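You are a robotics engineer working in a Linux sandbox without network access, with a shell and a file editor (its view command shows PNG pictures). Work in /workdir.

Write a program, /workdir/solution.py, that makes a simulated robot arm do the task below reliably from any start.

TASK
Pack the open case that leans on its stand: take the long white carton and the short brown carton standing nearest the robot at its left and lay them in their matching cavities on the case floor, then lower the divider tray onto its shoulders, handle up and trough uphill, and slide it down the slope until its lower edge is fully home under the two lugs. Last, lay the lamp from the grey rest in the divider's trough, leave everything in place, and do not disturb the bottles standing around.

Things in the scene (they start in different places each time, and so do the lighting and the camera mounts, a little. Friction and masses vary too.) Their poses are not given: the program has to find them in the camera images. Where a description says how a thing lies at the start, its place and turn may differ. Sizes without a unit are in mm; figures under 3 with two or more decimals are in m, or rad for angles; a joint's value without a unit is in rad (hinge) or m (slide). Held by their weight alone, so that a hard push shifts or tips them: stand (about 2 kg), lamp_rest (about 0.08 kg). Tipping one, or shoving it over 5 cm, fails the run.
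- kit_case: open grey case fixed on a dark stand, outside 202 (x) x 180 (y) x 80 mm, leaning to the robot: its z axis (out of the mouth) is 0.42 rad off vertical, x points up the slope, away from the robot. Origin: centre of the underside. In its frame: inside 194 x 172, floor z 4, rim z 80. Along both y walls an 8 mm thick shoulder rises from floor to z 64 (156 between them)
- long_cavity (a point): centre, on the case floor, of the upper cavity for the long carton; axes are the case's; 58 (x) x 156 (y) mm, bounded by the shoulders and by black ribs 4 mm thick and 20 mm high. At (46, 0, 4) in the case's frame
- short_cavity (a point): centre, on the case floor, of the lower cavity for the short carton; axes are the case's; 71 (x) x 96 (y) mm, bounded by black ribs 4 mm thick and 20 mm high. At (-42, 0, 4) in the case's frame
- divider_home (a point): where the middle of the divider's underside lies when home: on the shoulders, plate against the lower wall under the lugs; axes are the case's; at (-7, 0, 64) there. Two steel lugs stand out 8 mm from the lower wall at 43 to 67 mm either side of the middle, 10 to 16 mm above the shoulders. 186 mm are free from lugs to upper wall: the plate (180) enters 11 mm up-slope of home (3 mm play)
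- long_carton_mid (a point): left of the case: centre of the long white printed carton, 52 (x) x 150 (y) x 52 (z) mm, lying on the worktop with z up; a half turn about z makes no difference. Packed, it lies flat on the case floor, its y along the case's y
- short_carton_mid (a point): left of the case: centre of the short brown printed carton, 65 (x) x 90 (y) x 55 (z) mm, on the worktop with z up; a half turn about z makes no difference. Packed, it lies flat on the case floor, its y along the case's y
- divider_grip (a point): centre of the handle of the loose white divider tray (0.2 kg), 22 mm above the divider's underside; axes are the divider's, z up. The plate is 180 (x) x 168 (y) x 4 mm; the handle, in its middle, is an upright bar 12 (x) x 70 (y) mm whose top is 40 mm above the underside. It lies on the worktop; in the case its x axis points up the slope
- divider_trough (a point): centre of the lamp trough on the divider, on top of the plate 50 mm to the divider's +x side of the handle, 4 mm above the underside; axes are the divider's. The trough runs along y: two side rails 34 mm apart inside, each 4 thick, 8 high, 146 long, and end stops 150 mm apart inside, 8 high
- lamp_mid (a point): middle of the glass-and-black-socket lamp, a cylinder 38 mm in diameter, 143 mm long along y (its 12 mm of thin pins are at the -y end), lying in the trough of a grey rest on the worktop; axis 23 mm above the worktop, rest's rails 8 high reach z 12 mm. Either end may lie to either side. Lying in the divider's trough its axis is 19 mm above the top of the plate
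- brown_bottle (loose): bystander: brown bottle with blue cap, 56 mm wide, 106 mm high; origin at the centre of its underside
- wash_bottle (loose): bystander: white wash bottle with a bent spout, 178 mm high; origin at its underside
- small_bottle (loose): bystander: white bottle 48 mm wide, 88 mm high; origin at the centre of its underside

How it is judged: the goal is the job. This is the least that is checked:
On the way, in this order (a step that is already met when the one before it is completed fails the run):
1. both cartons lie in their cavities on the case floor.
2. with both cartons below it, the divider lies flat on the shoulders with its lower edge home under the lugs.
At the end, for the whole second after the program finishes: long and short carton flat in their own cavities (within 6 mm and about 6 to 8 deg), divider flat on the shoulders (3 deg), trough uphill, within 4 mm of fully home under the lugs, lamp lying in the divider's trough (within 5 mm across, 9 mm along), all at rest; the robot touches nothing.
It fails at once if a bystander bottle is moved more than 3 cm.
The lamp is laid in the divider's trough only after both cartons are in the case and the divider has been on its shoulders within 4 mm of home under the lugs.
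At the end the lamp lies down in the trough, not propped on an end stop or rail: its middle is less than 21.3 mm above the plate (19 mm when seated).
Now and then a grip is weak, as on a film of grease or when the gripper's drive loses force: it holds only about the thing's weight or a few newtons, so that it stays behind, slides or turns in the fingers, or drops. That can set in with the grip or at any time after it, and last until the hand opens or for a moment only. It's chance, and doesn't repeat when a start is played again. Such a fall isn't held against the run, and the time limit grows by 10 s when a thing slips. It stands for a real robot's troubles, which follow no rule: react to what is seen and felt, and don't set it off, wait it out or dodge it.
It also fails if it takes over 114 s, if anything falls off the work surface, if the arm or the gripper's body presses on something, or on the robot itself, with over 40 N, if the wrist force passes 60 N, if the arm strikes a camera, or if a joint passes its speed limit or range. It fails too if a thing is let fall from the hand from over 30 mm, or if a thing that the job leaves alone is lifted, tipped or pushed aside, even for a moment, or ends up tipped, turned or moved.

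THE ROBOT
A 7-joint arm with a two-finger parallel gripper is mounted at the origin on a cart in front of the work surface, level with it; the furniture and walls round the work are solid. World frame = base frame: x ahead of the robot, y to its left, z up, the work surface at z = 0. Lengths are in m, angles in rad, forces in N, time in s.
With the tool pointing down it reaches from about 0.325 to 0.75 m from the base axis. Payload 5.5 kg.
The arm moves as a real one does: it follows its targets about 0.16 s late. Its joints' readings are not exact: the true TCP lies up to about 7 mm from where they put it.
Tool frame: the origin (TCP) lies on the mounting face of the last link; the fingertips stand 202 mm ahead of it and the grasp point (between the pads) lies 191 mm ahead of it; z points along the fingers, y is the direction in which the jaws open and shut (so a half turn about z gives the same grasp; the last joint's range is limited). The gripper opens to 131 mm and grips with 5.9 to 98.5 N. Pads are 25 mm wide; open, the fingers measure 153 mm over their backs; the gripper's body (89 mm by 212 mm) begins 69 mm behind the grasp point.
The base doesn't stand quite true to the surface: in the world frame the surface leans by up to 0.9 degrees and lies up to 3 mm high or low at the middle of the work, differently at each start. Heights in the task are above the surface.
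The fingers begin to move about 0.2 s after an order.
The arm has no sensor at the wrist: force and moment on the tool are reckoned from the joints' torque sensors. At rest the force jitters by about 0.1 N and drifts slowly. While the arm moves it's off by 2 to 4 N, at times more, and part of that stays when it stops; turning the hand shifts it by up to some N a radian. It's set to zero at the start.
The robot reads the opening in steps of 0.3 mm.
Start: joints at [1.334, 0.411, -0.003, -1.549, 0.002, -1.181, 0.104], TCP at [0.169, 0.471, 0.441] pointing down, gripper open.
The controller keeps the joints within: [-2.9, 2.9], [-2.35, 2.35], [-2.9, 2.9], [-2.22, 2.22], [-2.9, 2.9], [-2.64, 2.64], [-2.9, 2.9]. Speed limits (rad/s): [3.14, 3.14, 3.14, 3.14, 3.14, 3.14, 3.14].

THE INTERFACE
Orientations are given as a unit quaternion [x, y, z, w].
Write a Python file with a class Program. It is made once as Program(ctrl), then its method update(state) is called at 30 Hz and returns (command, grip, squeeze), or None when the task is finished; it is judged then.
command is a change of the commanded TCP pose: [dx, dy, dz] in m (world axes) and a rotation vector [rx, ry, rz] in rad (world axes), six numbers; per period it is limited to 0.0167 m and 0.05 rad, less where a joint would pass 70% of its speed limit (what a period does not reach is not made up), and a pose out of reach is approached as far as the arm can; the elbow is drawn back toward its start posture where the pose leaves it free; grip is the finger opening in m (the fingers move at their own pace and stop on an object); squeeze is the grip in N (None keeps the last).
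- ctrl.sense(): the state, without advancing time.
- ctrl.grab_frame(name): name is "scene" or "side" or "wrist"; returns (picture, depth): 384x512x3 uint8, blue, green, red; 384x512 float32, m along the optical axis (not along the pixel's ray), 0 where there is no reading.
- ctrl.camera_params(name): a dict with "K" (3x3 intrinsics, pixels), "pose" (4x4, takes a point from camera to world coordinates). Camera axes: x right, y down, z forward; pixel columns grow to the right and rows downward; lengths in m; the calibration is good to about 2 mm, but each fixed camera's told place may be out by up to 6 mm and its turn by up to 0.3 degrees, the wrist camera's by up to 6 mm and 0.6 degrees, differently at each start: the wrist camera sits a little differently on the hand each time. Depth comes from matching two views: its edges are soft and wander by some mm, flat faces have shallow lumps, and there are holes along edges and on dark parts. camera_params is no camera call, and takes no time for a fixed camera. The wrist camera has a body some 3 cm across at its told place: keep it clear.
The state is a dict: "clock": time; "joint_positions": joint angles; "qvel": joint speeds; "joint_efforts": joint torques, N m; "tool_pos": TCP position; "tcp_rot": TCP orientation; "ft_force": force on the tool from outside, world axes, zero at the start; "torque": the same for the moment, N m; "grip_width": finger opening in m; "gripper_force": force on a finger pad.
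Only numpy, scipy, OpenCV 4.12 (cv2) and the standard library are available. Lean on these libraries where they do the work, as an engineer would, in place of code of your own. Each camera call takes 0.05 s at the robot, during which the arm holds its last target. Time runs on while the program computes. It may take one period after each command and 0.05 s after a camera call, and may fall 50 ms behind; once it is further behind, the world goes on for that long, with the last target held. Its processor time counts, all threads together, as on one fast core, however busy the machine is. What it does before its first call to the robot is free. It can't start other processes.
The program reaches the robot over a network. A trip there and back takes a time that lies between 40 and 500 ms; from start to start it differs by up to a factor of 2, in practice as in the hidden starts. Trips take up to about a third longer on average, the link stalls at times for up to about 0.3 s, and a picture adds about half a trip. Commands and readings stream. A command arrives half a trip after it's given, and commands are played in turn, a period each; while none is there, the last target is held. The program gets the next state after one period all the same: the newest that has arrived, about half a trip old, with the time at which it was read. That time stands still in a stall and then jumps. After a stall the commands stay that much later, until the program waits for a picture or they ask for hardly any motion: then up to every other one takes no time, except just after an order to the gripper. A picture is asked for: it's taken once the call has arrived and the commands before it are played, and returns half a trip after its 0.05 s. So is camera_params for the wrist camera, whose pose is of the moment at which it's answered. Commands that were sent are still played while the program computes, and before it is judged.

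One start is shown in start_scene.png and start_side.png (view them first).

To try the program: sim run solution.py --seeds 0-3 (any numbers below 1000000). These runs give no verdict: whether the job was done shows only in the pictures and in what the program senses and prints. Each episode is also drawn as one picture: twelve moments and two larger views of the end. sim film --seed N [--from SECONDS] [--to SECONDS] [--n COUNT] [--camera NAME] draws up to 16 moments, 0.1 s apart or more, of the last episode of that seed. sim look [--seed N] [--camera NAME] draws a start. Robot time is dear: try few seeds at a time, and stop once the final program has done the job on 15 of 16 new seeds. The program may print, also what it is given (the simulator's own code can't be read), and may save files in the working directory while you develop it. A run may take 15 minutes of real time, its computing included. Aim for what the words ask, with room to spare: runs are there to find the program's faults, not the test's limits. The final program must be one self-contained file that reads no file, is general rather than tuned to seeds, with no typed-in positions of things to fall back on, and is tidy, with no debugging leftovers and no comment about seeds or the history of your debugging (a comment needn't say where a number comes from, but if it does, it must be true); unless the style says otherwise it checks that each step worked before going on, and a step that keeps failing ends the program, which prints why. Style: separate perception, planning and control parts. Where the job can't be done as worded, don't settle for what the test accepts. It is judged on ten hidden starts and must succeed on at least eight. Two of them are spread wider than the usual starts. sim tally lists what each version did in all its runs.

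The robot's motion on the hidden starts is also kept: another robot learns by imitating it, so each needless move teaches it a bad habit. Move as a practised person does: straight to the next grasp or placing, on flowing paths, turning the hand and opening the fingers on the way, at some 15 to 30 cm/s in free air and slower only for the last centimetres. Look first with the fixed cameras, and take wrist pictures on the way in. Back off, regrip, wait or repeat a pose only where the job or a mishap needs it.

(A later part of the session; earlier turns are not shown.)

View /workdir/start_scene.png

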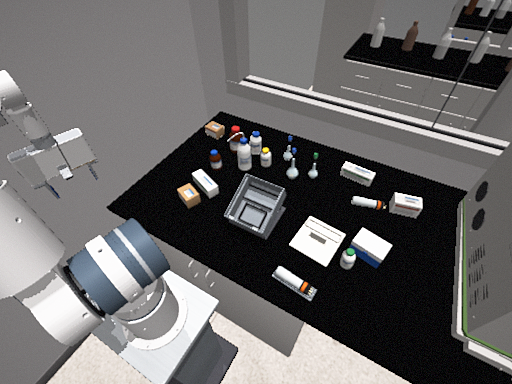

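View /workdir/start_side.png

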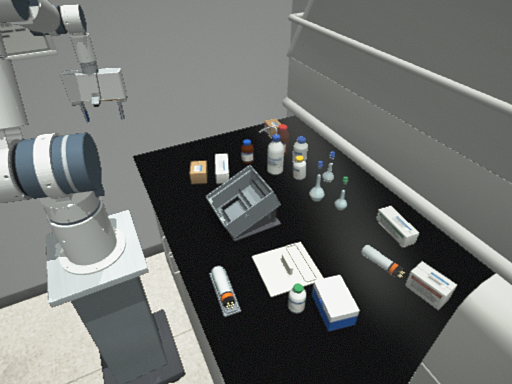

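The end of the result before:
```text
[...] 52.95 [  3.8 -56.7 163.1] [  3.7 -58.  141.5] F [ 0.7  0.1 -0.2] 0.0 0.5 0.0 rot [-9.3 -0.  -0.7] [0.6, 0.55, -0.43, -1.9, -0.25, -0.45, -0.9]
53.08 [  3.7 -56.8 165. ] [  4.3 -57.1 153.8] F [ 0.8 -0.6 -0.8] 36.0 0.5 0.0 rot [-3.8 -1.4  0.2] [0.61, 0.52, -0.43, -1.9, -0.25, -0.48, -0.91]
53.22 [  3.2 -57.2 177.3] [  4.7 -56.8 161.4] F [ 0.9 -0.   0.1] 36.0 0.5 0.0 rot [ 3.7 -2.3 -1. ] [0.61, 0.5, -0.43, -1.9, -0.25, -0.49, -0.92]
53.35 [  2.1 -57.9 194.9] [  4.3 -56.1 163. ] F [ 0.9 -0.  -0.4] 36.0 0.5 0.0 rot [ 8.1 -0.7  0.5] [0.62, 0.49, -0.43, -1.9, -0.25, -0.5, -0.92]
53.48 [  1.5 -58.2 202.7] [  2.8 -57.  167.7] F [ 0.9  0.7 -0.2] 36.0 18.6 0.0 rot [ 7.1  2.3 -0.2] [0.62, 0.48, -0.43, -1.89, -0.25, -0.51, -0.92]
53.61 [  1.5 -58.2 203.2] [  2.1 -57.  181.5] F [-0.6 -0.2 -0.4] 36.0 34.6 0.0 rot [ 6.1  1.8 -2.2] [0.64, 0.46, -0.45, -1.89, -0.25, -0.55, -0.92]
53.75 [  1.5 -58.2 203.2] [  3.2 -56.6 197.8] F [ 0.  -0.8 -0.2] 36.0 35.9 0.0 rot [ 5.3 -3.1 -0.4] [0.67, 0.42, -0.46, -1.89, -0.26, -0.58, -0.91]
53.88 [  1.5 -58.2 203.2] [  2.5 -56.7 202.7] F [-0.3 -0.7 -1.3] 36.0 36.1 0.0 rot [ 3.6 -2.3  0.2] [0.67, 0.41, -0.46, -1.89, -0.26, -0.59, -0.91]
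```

```bash
cd /workdir && cat > dev/edit4.py <<'E'
from ed import sub
sub('parts/1_model.py',
("DRIFT = 1 * MM              # a carton's long descent ends about this far to the left\n",""),
("-42 * MM, -DRIFT,","-42 * MM, 0,"),
("46 * MM, -DRIFT, 32 * MM),\n            approach=95 * MM, narrows=36 * MM, creep=0.04,","46 * MM, 0, 32 * MM),\n            approach=95 * MM, narrows=85 * MM, creep=0.045,"),
("narrows=15 * MM, creep=0.04","narrows=22 * MM, creep=0.04"),
("grasps=grasps(X, 36, (3,), (0, -12)) + grasps(X, 36, (7,), (0,), TILTS[1:]),",
 "grasps=grasps(X, 36, (3, 8), (0, -12, -35, 40, -48, 55))\n            + grasps(X, 36, (7,), (0,), TILTS[1:]),"),
('''def distance_to_hand(points, opening):
    """Distance of points in the hand frame from each of the hand's boxes."""
    low, high = hand_boxes(opening).transpose(1, 0, 2)
''','''def distance_to_hand(points, opening, closed):
    """Distance of points in the hand frame from each of the hand's boxes as the fingers close."""
    boxes = np.array([hand_boxes(opening), hand_boxes(closed)])
    low, high = boxes[:, :, 0].min(axis=0), boxes[:, :, 1].max(axis=0)
'''),
)
sub('parts/3_plan.py',
('''def crowding(hand, opening, up, obstacles):
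    """A cost that grows as obstacles come near the hand on its way down to a grasp."""
    room = np.array([5, 5, 14, 14]) * MM
    cost = 0.0
    for height in (0, 0.04):
        distances = distance_to_hand(apply(inv(raised(hand, height * up)), obstacles), opening)
        cost += np.sum(np.maximum(1 - distances / room, 0) ** 2)
    return 0.25 * cost


''',''),
('''def choose_pick(''','''def crowding(pick, obstacles):
    """A cost that grows as obstacles come near the hand on its way down to a grasp."""
    room = np.array([5, 5, 14, 14]) * MM
    cost = 0.0
    for height, closed in ((0, pick.grasp.width), (0.04, pick.opening)):
        local = apply(inv(raised(pick.hand, height * pick.up)), obstacles)
        cost += np.sum(np.maximum(1 - distance_to_hand(local, pick.opening, closed) / room, 0) ** 2)
    return 0.25 * cost


def choose_pick('''),
("crowding(hand, pick.opening, pick.up, obstacles)","crowding(pick, obstacles)"),
('''    obstacles = np.vstack([scene.without(scene.cloud, [item.name], doubt),
                           apply(scene.poses["case"], CASE.skin[CASE.skin[:, 2] > 0.05][::3])])
''','''    obstacles = [scene.without(scene.cloud, [item.name], doubt),
                 apply(scene.poses["case"], CASE.skin[CASE.skin[:, 2] > 0.05][::3])]
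    if item is BULB:
        obstacles.append(apply(scene.poses["divider"], DIVIDER.skin[DIVIDER.skin[:, 2] > 15 * MM]))
    obstacles = np.vstack(obstacles)
'''),
)
sub('parts/4_ctrl.py',
('''        # The divider would hide the case, so it stops short and the camera looks past its edge.
        aim = raised(goal, item.approach * up) @ shift(x=-45 * MM if item is TRAY else 0)
        yield from self.carry(item, grasp, lift, aim, pick.pose)
        # What shows of the case past the divider tells its place well, but hardly its lean.
        for turns in (NO_TURN, YAW_ONLY, YAW_ONLY) if item is TRAY else 3 * (ANY_TURN,):
            view = yield from self.look(exact=True)
            if not arm.holds(grasp):
                yield from self.after_slip(item)
            seen = scene.measure_held(item, arm.hand, grasp, view)
            if not scene.measure("case", view, turns):
                print("The case is hard to make out: aiming at where it was last seen.")
            goal = None if seen is None else placing_pose(item, seen, scene, arm.target)
            grasp = seen or grasp
            if goal is None:
                break
            if (yield from self.lower(item, grasp, goal)):
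                scene.poses[item.name] = goal @ inv(grasp.hand)
                arm.squeeze = LIGHT_SQUEEZE
                yield from arm.open(grasp.width + 2 * RELEASE_GAP)
                return
            held = arm.holds(grasp)
            if not held:
                arm.opening = grasp.width
            yield from arm.follow([(raised(goal, item.approach * up), 0.15), (aim, 0.15)], blend=0.15)
            if not held:
                yield from self.after_slip(item)
            print(f"{item.name}: it met something on the way in")
        yield from self.park(item, grasp, [(raised(aim, 50 * MM * up), 0.12)])
''','''        yield from self.carry(item, grasp, lift, aiming_pose(item, goal, up), pick.pose)
        for looks in range(4):
            view = yield from self.look(exact=True)
            if not arm.holds(grasp):
                yield from self.after_slip(item)
            seen = scene.measure_held(item, arm.hand, grasp, view)
            # What shows of the case past the divider tells its place well, but hardly its lean.
            turns = ANY_TURN if item is not TRAY else YAW_ONLY if looks else NO_TURN
            if not scene.measure("case", view, turns):
                print("The case is hard to make out: aiming at where it was last seen.")
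            goal = None if seen is None else placing_pose(item, seen, scene, arm.target)
            grasp = seen or grasp
            if goal is None:
                break
            if angle_between(goal, arm.target) > 0.15:
                print(f"{item.name}: it has turned in the fingers")
                yield from arm.follow([(aiming_pose(item, goal, up), 0.12)])
            elif (yield from self.lower(item, grasp, goal)):
                scene.poses[item.name] = goal @ inv(grasp.hand)
                arm.squeeze = LIGHT_SQUEEZE
                yield from arm.open(grasp.width + 2 * RELEASE_GAP)
                return
            else:
                yield from self.back_out(item, grasp, goal, up)
        yield from self.park(item, grasp, [(raised(arm.target, 50 * MM * up), 0.12)])

    def back_out(self, item, grasp, goal, up):
        """Go back up to the aiming pose after a descent that failed."""
        arm = self.arm
        held = arm.holds(grasp)
        if not held:
            arm.opening = grasp.width
        yield from arm.follow([(raised(goal, item.approach * up), 0.15),
                               (aiming_pose(item, goal, up), 0.15)], blend=0.15)
        if not held:
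            yield from self.after_slip(item)
        print(f"{item.name}: it met something on the way in")
'''),
)
sub('parts/3_plan.py',
("def parking_pose(",'''def aiming_pose(item, goal, up):
    """Where a held item is looked at; the divider stops short, or it would hide the case."""
    return raised(goal, item.approach * up) @ shift(x=-45 * MM if item is TRAY else 0)


def parking_pose('''))
E
PYTHONPATH=dev python3 dev/edit4.py && cat parts/[1-4]*.py > solution.py; python3 dev/t5.py | grep -v "cost 0.0 " | grep -v case
cat > dev/t17.py <<'E'
import pickle,sys,time
exec(open('solution.py').read())
np.set_printoptions(precision=2,suppress=True,linewidth=200)
R=pickle.load(open('data/run_dropC10.pkl','rb'));sc=Scene([View(*f) for f in R['fixed'][:2]])
for j,(im,dp,K,P,H,st) in enumerate(R['views'][:21]):
    v=View(im,dp,K,P,nearest=.11);v.keep(~on_hand(apply(inv(H),v.points),st['grip_width']));sc.take_in(v)
    for f in R['fits']:
        if f[0]==j and f[4]>.85: sc.poses[f[1]]=f[3]
sc.poses['divider']=sc.poses['case']@TRAY.seat;L=sc.poses['lamp'];sc.forget('lamp')
D=sc.poses['divider']
for n,p in (('real',L),('centred',D@shift(.025,0,.029)),('below handle',D@shift(-.025,0,.023)),('corner',D@shift(-.063,0,.023)),('across',D@shift(-.01,.055,.023)@turn(Z*1.57)),('propped',D@shift(.05,.01,.027)@turn(X*.05))):
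    sc.poses['lamp']=p;t=time.time();k=choose_pick(BULB,sc,H,.008)
    print(n,k and (k.grasp.hand[:3,3]*1000,k.hand[:3,2]@D[:3,:3],k.opening,round(k.grasp.cost,2),placing_pose(BULB,k.grasp,sc,k.hand) is not None),round(time.time()-t,2))
E
python3 dev/t17.py
```

```text
    short [0.61 0.3 ] r 0.68 yaw 2.71 cost 0.33 [ 0.  0. -1.] 89 q7 -0.69 -1.68 True True True
    long  [0.66 0.22] r 0.69 yaw 0.05 cost 0.38 [ 0.  0. -1.] 76 q7 -1.28 -1.42 True True True
real (array([  0., -35.,   3.]), array([ 0.  ,  0.01, -1.  ]), 0.060000000000000005, 0.88, True) 0.37
centred (array([ 0., 55.,  3.]), array([ 0., -0., -1.]), 0.060000000000000005, 1.38, True) 0.8
below handle (array([ 0., 55.,  3.]), array([ 0., -0., -1.]), 0.060000000000000005, 1.38, True) 0.67
corner (array([0., 0., 8.]), array([ 0., -0., -1.]), 0.060000000000000005, 0.17, True) 0.14
across (array([  0., -35.,   8.]), array([ 0.  ,  0.39, -0.92]), 0.046000000000000006, 1.04, True) 1.93
propped (array([0., 0., 3.]), array([ 0.  ,  0.05, -1.  ]), 0.046000000000000006, 0.0, True) 0.07
```

```bash
cd /workdir && sim run dev/wrap.py --seeds 13-16 > data/l0.txt 2>&1; grep -vE "^ +(fit|t=|grasp.*cost 0.00)" data/l0.txt
```

```text
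seed 13: ran (45.84 s, 1.4 s of it while the program computed)
  peaks (forces smoothed over 0.04 s; joint_speed as a share of its limit): {'wrist_N': 30.81, 'joint_speed': 0.39}
  printed:
    short carton: in place, off by -2.4, 0.8, -0.1 mm and 0.007 rad
    long carton: in place, off by -2.7, 2.8, 0.5 mm and 0.004 rad
    divider: in place, off by -0.0, 1.5, 0.5 mm and 0.006 rad
    lamp: in place, off by -1.7, 2.0, -0.7 mm and 0.006 rad
    The case is packed.
    saved 553_28
seed 14: ran (47.74 s, 1.53 s of it while the program computed)
  peaks (forces smoothed over 0.04 s; joint_speed as a share of its limit): {'wrist_N': 19.97, 'joint_speed': 0.37}
  printed:
          grasp short carton cost 0.38 at [  0. -15.  11.] z [ 0.  0. -1.] open 89 0.05s
    short carton: in place, off by -2.8, -0.8, 0.2 mm and 0.006 rad
    long carton: in place, off by -2.6, 0.7, 0.4 mm and 0.004 rad
    divider: in place, off by -0.3, 1.0, 0.4 mm and 0.009 rad
    lamp: in place, off by -1.3, 0.5, -0.8 mm and 0.006 rad
    The case is packed.
    saved 613_-40
seed 15: ran (47.61 s, 1.4 s of it while the program computed)
  peaks (forces smoothed over 0.04 s; joint_speed as a share of its limit): {'wrist_N': 19.34, 'joint_speed': 0.35}
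  printed:
    short carton: in place, off by -2.4, 0.7, -0.3 mm and 0.008 rad
    long carton: in place, off by -2.7, 1.1, 0.3 mm and 0.005 rad
    divider: in place, off by 0.0, 2.2, 0.2 mm and 0.003 rad
    lamp: in place, off by -1.8, 3.0, -0.2 mm and 0.009 rad
    The case is packed.
    saved 631_73
seed 16: ran (47.29 s, 1.48 s of it while the program computed)
  peaks (forces smoothed over 0.04 s; joint_speed as a share of its limit): {'wrist_N': 9.56, 'joint_speed': 0.35}
  printed:
    short carton: in place, off by -2.4, 1.7, 0.0 mm and 0.011 rad
    long carton: in place, off by -2.7, 1.0, 0.5 mm and 0.001 rad
    divider: in place, off by -0.1, 1.9, 0.8 mm and 0.006 rad
    lamp: in place, off by -1.8, 1.4, -0.7 mm and 0.007 rad
    The case is packed.
    saved 640_80
seed 13 drawn, picture: /workdir/pics/film_36_13.png
seed 14 drawn, picture: /workdir/pics/film_36_14.png
seed 15 drawn, picture: /workdir/pics/film_36_15.png
seed 16 drawn, picture: /workdir/pics/film_36_16.png
4 run
```

```bash
cd /workdir && python3 dev/fp.py 553_28 613_-40 631_73 640_80; python3 dev/entry.py 553_28 613_-40 631_73 640_80 | cut -c1-110 | awk 'NR%2==1 || /==/'
```

View /workdir/pics/b.png

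```text
== 553_28 7
1.08 [ 4.   0.3 88.4] [ 4.2  0.5 98.1] [ 0.7 -0.2  3.1] F [-0.7  0.7 -3.3] 0 [-17 119 -15   7  -2  89   7]
1.27 [ 4.   0.3 84. ] [ 5.2 -1.5 92.9] [-3.2 -2.1 -0.8] F [-0.7 -0.1 -2.2] 0 [-40  51   9   5  53  51 -56]
1.48 [ 4.   0.3 79.6] [ 5.2 -0.  87.8] [-0.7 -1.8 -0.2] F [-0.8 -0.6 -3. ] 0 [-33  53  30   6  39  47 -38]
1.67 [ 4.   0.3 75.2] [ 4.9  0.4 83.5] [-0.1 -1.4  0.1] F [-0.5 -0.9 -2.8] 0 [-28  53  21   7  36  47 -37]
1.88 [ 4.   0.3 70.8] [ 4.9  0.7 78.9] [ 0.3 -1.2  0.4] F [-0.5 -0.8 -2.8] 0 [-26  52  19   7  37  46 -37]
2.08 [ 4.   0.3 66.6] [ 4.8  0.9 74.2] [ 0.4 -1.1  0.6] F [-0.1 -0.6 -2.4] 0 [-26  52  19   8  36  45 -36]
2.28 [ 4.   0.3 65.5] [ 4.8  0.9 70. ] [ 0.5 -1.1  0.6] F [ 0.4 -0.7 -2.3] 0 [-27  52  19   8  37  44 -36]
2.48 [ 4.   0.3 65.5] [ 4.7  0.8 66.2] [ 0.3 -0.7  0.6] F [ 0.7 -0.5 -2.5] 22 [ -8  27   3   8  30  16 -28]
2.68 [ 4.   0.3 65.5] [ 4.8  1.3 65.4] [ 1.2 -0.9  0.7] F [ 0.6 -0.5 -2.4] 22 [ -1   4  -1   7  25  -2 -22]
2.88 [ 2.8  0.3 65.5] [ 5.4  1.9 65.2] [ 2.5 -1.8  0.8] F [ 1.2 -0.7  0. ] 22 [ -1   6   0   7  23   1 -21]
== 613_-40 7
1.06 [ 4.   0.3 88.1] [ 5.9  0.7 99. ] [ 2.2 -1.7  1.2] F [-1.   1.3 -3.5] 0 [ 36 116 -17 -14  -1 102  29]
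1.25 [ 4.   0.3 83.7] [ 4.  -1.  92.4] [-1.1  1.  -0.7] F [-1.6  1.4 -2.9] 0 [ 2 52 -4  1  0 50 -1]
1.45 [ 4.   0.3 79.3] [ 2.9 -0.7 88. ] [-1.  2. -1.] F [-1.3  0.9 -3.4] 0 [  9  47  -2   0  34  36 -26]
1.66 [ 4.   0.3 74.9] [ 1.6  0.  83.2] [-0.1  3.7 -0.9] F [-1.2  0.5 -3.6] 0 [  5  52  -2  17  27  37 -23]
1.86 [ 4.   0.3 70.5] [ 3.4 -0.  79. ] [-0.3  1.1 -0.5] F [-1.   0.7 -4.2] 0 [  3  52   0  16  23  35 -21]
2.05 [ 4.   0.3 66.4] [ 3.8 -0.2 74.9] [-0.4  0.5 -0.6] F [-1.3  0.  -4. ] 0 [  1  51  -1  14  22  39 -20]
2.26 [ 4.   0.3 65.5] [ 4.  -0.4 70.4] [-0.8  0.3 -0.8] F [-1.3 -0.1 -3.8] 0 [  1  50   0  11  20  39 -18]
2.46 [ 4.   0.3 65.5] [ 3.8 -0.6 66.6] [-0.9  0.5 -1. ] F [-1.7  0.  -3.4] 22 [  3  29  -1   7  17  18 -15]
2.65 [ 4.   0.3 65.5] [ 4.3  0.3 65.6] [ 0.1  0.  -0.1] F [-1.5 -0.2 -2.4] 22 [  7   3   0   7  13   0 -11]
2.84 [ 3.9  0.3 65.5] [ 5.   0.1 65.8] [-0.3 -1.3  0. ] F [-0.9  0.2 -1.4] 22 [  5   1 -17  -5   9   6  10]
== 631_73 7
1.02 [ 4.   0.3 89.4] [  3.1  -0.4 102. ] [2.  1.5 3. ] F [-0.3  0.8  1.1] 0 [ 37 138   1  55  -7  -2  80]
1.23 [ 4.   0.3 85. ] [ 3.5  0.7 94.3] [-0.9  0.3  2.1] F [-1.4  1.   0.5] 0 [-28  54  -5  13  -2  62   0]
1.43 [ 4.   0.3 80.6] [ 5.6 -1.9 90. ] [-3.  -2.6 -1.7] F [-0.6 -0.2  1.4] 0 [-33  45  27   6   1  44  -1]
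1.62 [ 4.   0.3 76.2] [ 5.2 -0.3 85.2] [-1.4 -1.9  0.6] F [-0.4  1.   1.1] 0 [-23  47  18   6   0  41 -19]
1.83 [ 4.   0.3 71.8] [ 4.8  0.3 80.4] [-0.3 -1.1  0. ] F [-0.3  0.3  0.4] 0 [-21  47  14   8  15  40 -13]
2.02 [ 4.   0.3 67.4] [ 4.6  0.6 76.1] [ 0.3 -0.9 -0.1] F [-0.6  0.8 -0.1] 0 [-20  45  11   7  14  39 -13]
2.23 [ 4.   0.3 65.5] [ 4.6  0.7 71.4] [ 0.4 -0.8 -0.2] F [-0.9  0.8  0.2] 0 [-19  46  10   8  13  39 -11]
2.43 [ 4.   0.3 65.5] [ 4.5  0.7 67.2] [ 0.4 -0.6 -0.2] F [-0.8  1.   0.1] 22 [-15  38   8   7  13  29 -10]
2.63 [ 4.   0.3 65.5] [ 4.4  0.8 65.5] [ 0.6 -0.5 -0.1] F [-0.5  1.2  0.1] 22 [  2   4   2   2  10   3 -14]
2.83 [ 4.   0.3 65.5] [ 4.8  1.2 65.5] [ 1.5 -1.2 -0.1] F [-0.1  1.3  2. ] 22 [-1 -2 -1 10  7  4 -9]
== 640_80 7
1.06 [ 4.   0.3 88.6] [ 1.9 -0.2 98.8] [-0.9  4.   3.8] F [-0.4 -0.3 -2.1] 0 [-18 113  -8  20  -1  74  41]
1.27 [ 4.   0.3 84.2] [ 3.8 -1.  92.7] [-3.1  0.1  1.6] F [-0.8 -2.  -1.5] 0 [-39  41  -3   7   0  46   0]
1.47 [ 4.   0.3 79.8] [ 4.5 -0.9 88.1] [-2.3 -0.8  0.7] F [-1.  -1.3 -1.2] 0 [-24  45  36   6  -1  43   1]
1.67 [ 4.   0.3 75.4] [ 4.5 -0.2 83.4] [-1.6 -0.6  1. ] F [-0.7 -1.5 -1.1] 0 [-22  44  16   7   0  41   1]
1.87 [ 4.   0.3 71. ] [ 4.3  0.3 78.8] [-0.7 -0.3  1.3] F [-0.1 -1.3 -1.4] 0 [-19  45  15   6  12  38 -10]
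2.07 [ 4.   0.3 66.8] [ 4.2  0.5 74.5] [-0.2 -0.3  1.1] F [ 1.1 -1.6 -1. ] 0 [-17  44  12   7  10  39  -8]
2.27 [ 4.   0.3 65.5] [ 4.1  0.6 70.1] [-0.  -0.1  1.1] F [ 0.2 -1.5 -0.9] 0 [-17  45  12   9   9  38  -8]
2.47 [ 4.   0.3 65.5] [ 3.9  0.6 66.2] [-0.1  0.2  1. ] F [ 0.3 -0.9 -1.1] 22 [-10  27   5   5   8  20  -7]
2.66 [ 4.   0.3 65.5] [ 4.1  0.7 65.3] [ 0.2 -0.1  1. ] F [ 0.8 -0.9 -1.2] 22 [ 0  0  0  4  7  2 -5]
2.87 [ 2.8  0.3 65.5] [ 4.6  1.  65.4] [ 0.9 -1.   1. ] F [ 1.5 -0.7  1.2] 22 [-1  0  0  1  6 -3 -3]
```

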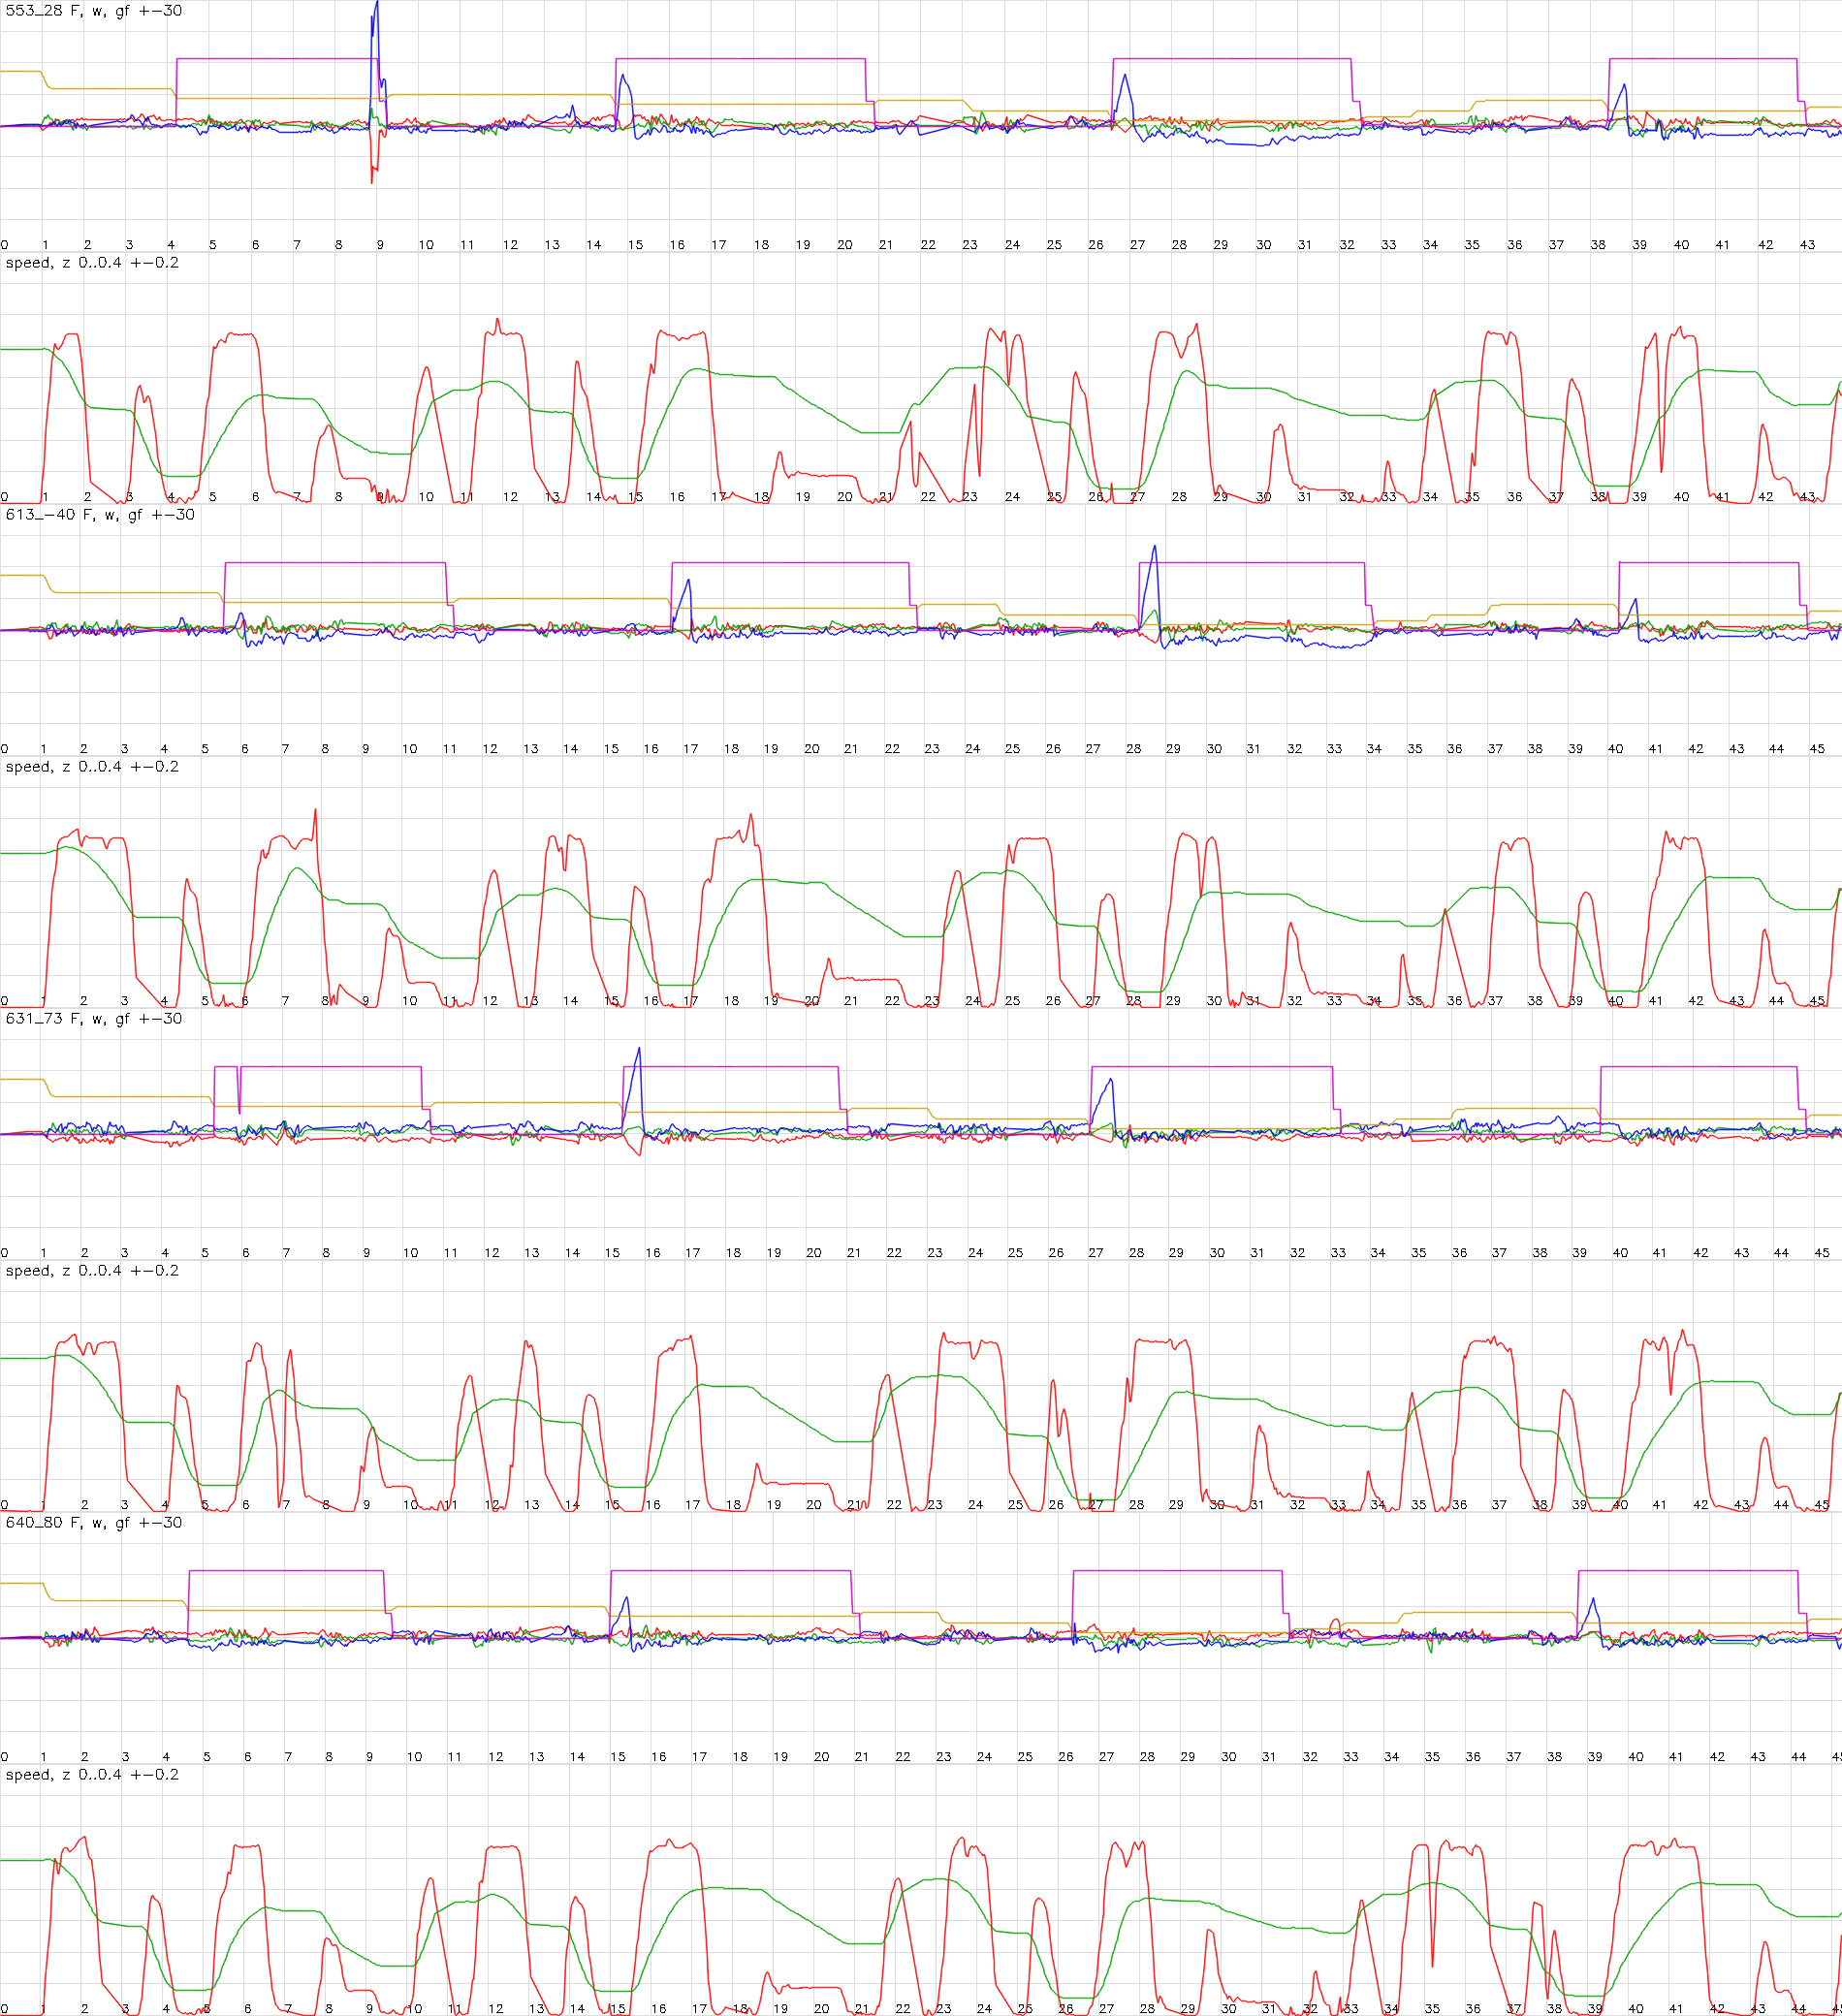

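```bash
cd /workdir && sed -n 4,13p data/l0.txt | cut -c1-160; python3 dev/tl.py 553_28 8.4 9.5 2 | cut -c1-150; python3 dev/tl.py 613_-40 28 29 2 | cut -c1-120
```

```text
          grasp short carton cost 0.00 at [ 0.  0. 11.] z [ 0.  0. -1.] open 89 0.03s
       t=2.66 look [0.6 0.  0.2] w 89.0 q [0.91, 0.5, -0.03, -1.73, 0.02, -0.9, -0.68]
          fit short carton score 1.00 moved [-1.1 -8.8 -0.6] [-10.9  -5.4  17.6]
          grasp short carton cost 0.00 at [ 0.  0. 11.] z [ 0.  0. -1.] open 89 0.03s
       t=7.02 look [-0.7 -1.5 -0.6] w 65.0 q [0.68, 0.38, -0.42, -2.17, -0.03, -0.23, -1.13]
          fit short carton score 0.98 moved [-0.5  1.6  1. ] [ 17.2   6.2 -10.4]
          fit case score 0.99 moved [ 0.6 -1.2 -0.3] [ -0.3   4.5 -19. ]
       t=10.63 look [ 0.4  1.1 -0.7] w 75.1 q [0.74, 0.37, -0.5, -2.11, 0.13, -0.32, -1.3]
          fit case score 0.99 moved [ 2.1  0.1 -0.1] [0.1 2.9 2.6]
          fit short carton score 1.00 moved [ 2.4 -0.8 -2.1] [ 5.8  2.  -2.2]
8.42 [-42.4   1.5  50. ] [-41.3   2.3  64.6] F [ 0.7  0.3 -1.3] 0.0 65.0 16.0 rot [ 0.7 -1.8  1. ] [0.48, 0.54, -0.26, -2.15, 0.09, -0.07, -1.29]
8.47 [-42.4   1.5  47.4] [-41.4   2.3  62.2] F [ 0.7  0.8 -1.2] 0.0 65.0 16.0 rot [ 0.7 -1.7  1. ] [0.48, 0.54, -0.26, -2.15, 0.09, -0.07, -1.3]
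8.56 [-42.4   1.5  45.2] [-41.5   2.2  58.8] F [ 1.   0.5 -1.3] 0.0 65.0 16.0 rot [ 0.6 -1.5  0.9] [0.47, 0.55, -0.25, -2.15, 0.1, -0.06, -1.3]
8.62 [-42.4   1.5  43.9] [-41.5   2.2  56.1] F [ 0.3  0.  -1.1] 0.0 65.0 16.0 rot [ 0.6 -1.4  0.8] [0.47, 0.56, -0.25, -2.15, 0.11, -0.06, -1.31]
8.68 [-42.4   1.5  43.5] [-41.5   2.1  53.7] F [ 0.5 -0.2 -1.1] 0.0 65.0 16.0 rot [ 0.5 -1.4  0.8] [0.46, 0.56, -0.25, -2.15, 0.11, -0.05, -1.32]
8.76 [-42.4   1.5  43.5] [-41.5   2.1  50.7] F [ 0.1 -0.9 -0.5] 0.0 65.0 16.0 rot [ 0.5 -1.3  0.7] [0.46, 0.57, -0.24, -2.15, 0.12, -0.05, -1.32]
8.82 [-42.4   1.5  43.5] [-41.6   2.1  48.4] F [ 0.4 -0.6 -0.9] 0.0 65.0 16.0 rot [ 0.4 -1.2  0.7] [0.45, 0.57, -0.24, -2.14, 0.12, -0.04, -1.33]
8.89 [-42.4   1.5  43.5] [-41.7   2.2  46.1] F [-2.4  3.  29.7] 75.0 65.0 16.0 rot [ 0.5 -1.   0.9] [0.45, 0.58, -0.24, -2.14, 0.13, -0.04, -1.33]
8.95 [-42.4   1.5  43.5] [-40.4   1.9  45.4] F [ 1.6  1.2 29.3] 75.0 65.0 16.0 rot [ 0.7 -3.7  1.2] [0.45, 0.58, -0.24, -2.14, 0.13, -0.04, -1.34]
9.03 [-42.4   1.5  43.5] [-39.1   1.9  44.8] F [ 2.2  1.3 32. ] 75.0 65.0 16.0 rot [ 0.9 -6.1  0.6] [0.45, 0.58, -0.24, -2.14, 0.14, -0.04, -1.35]
9.08 [-42.4   1.5  43.5] [-39.2   1.9  44. ] F [ 3.1 -0.  10.4] 75.0 65.0 6.0 rot [ 0.8 -5.9  0.1] [0.45, 0.59, -0.24, -2.14, 0.14, -0.04, -1.35]
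9.16 [-42.4   1.5  43.5] [-39.2   1.9  43.9] F [ 2.4 -0.3 11.3] 75.0 65.0 6.0 rot [ 0.9 -6.1  0.1] [0.45, 0.59, -0.24, -2.14, 0.15, -0.04, -1.35]
9.21 [-42.4   1.5  43.5] [-39.3   2.   43.7] F [ 2.1 -0.8 10.9] 75.0 65.0 6.0 rot [ 1.  -6.2  0.1] [0.45, 0.59, -0.24, -2.13, 0.15, -0.04, -1.36]
9.28 [-42.4   1.5  43.5] [-40.1   2.4  43.3] F [-0.1 -0.  -0.6] 75.0 69.7 0.0 rot [ 1.3 -4.9  0.4] [0.45, 0.59, -0.24, -2.13, 0.16, -0.04, -1.36]
9.35 [-42.4   1.5  43.8] [-40.    2.3  43.2] F [ 0.7 -0.5 -0.4] 75.0 73.8 0.0 rot [ 1.3 -5.3  0.1] [0.45, 0.59, -0.24, -2.13, 0.16, -0.04, -1.37]
9.42 [-42.4   1.5  45.8] [-40.7   2.5  43.1] F [-0.  -0.1 -0.9] 75.0 74.6 0.0 rot [ 1.4 -3.6  0.5] [0.45, 0.59, -0.24, -2.13, 0.16, -0.04, -1.37]
9.49 [-42.4   1.5  50.5] [-40.9   2.5  43.1] F [ 0.2 -0.2 -0.7] 75.0 74.8 0.0 rot [ 1.4 -2.8  0.4] [0.45, 0.59, -0.24, -2.13, 0.17, -0.04, -1.38]
28.05 [-135.3 -315.4   29.2] [-134.7 -316.2   30. ] F [-0.5 -0.2  0.2] 0.0 36.1 0.0 rot [-1.1 -0.  -0.4] [-0.56, 0.93, 0
28.12 [-135.2 -315.4   29.6] [-134.8 -316.4   29.4] F [-0.7 -0.   0.2] 0.0 36.1 0.0 rot [-1.5 -0.6 -0.2] [-0.56, 0.93, 0
28.18 [-135.1 -315.4   29.9] [-134.7 -316.5   29.3] F [-0.6 -0.   0.2] 0.0 36.1 0.0 rot [-1.9 -0.9  0. ] [-0.56, 0.93, 0
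28.25 [-135.1 -315.4   29.9] [-135.  -316.4   28.9] F [-0.4  0.1  0.1] 0.0 29.4 0.0 rot [-1.7 -0.6 -0.1] [-0.56, 0.93, 0
28.32 [-135.1 -315.4   29.9] [-135.3 -316.2   28.7] F [-0.5 -0.   0.4] 0.0 16.0 0.0 rot [-1.2 -0.1 -0.3] [-0.56, 0.93, 0
28.38 [-135.  -315.4   30. ] [-135.4 -316.2   28.7] F [0.2 0.8 2.3] 0.0 11.9 16.0 rot [-1.1  0.2 -0.4] [-0.57, 0.93, 0.0
28.44 [-134.7 -315.4   30.7] [-135.4 -316.2   28.7] F [1.7 1.4 6.4] 0.0 11.9 16.0 rot [-1.   0.4 -0.4] [-0.57, 0.92, 0.0
28.51 [-133.9 -315.4   32.6] [-135.4 -316.2   28.7] F [3.1 2.6 9.8] 0.0 11.9 16.0 rot [-0.9  0.6 -0.5] [-0.57, 0.92, 0.0
28.58 [-132.3 -315.3   36.3] [-135.4 -316.2   28.7] F [ 4.2  3.6 13.5] 0.0 11.9 16.0 rot [-0.8  1.  -0.6] [-0.57, 0.92, 
28.65 [-129.5 -314.3   41.9] [-135.5 -316.2   28.7] F [ 5.3  4.2 16.6] 0.0 11.9 16.0 rot [-1.   2.8 -1.5] [-0.57, 0.92, 
28.71 [-125.3 -311.2   49.1] [-135.5 -316.2   28.6] F [ 6.2  5.  18.9] 0.0 11.9 16.0 rot [-1.5  7.4 -4.2] [-0.57, 0.92, 
28.78 [-119.7 -305.3   57.4] [-135.5 -316.2   28.7] F [ 4.3  3.8 15. ] 0.0 11.9 16.0 rot [-2.8 16.2 -9.6] [-0.57, 0.92, 
28.84 [-112.7 -296.4   66.3] [-135.4 -316.2   28.7] F [ 0.4 -0.3  2.2] 0.0 11.9 16.0 rot [ -4.6  29.1 -17.7] [-0.57, 0.9
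28.92 [-104.7 -285.2   75.7] [-136.  -314.8   29.9] F [-1.8  0.2 -3.6] 0.0 11.9 16.0 rot [ -4.2  47.8 -29. ] [-0.57, 0.9
28.98 [ -96.3 -272.9   85.2] [-134.5 -313.9   34.3] F [-1.3  0.4 -4.3] 0.0 11.9 16.0 rot [ -5.8  66.8 -39.9] [-0.57, 0.9
```

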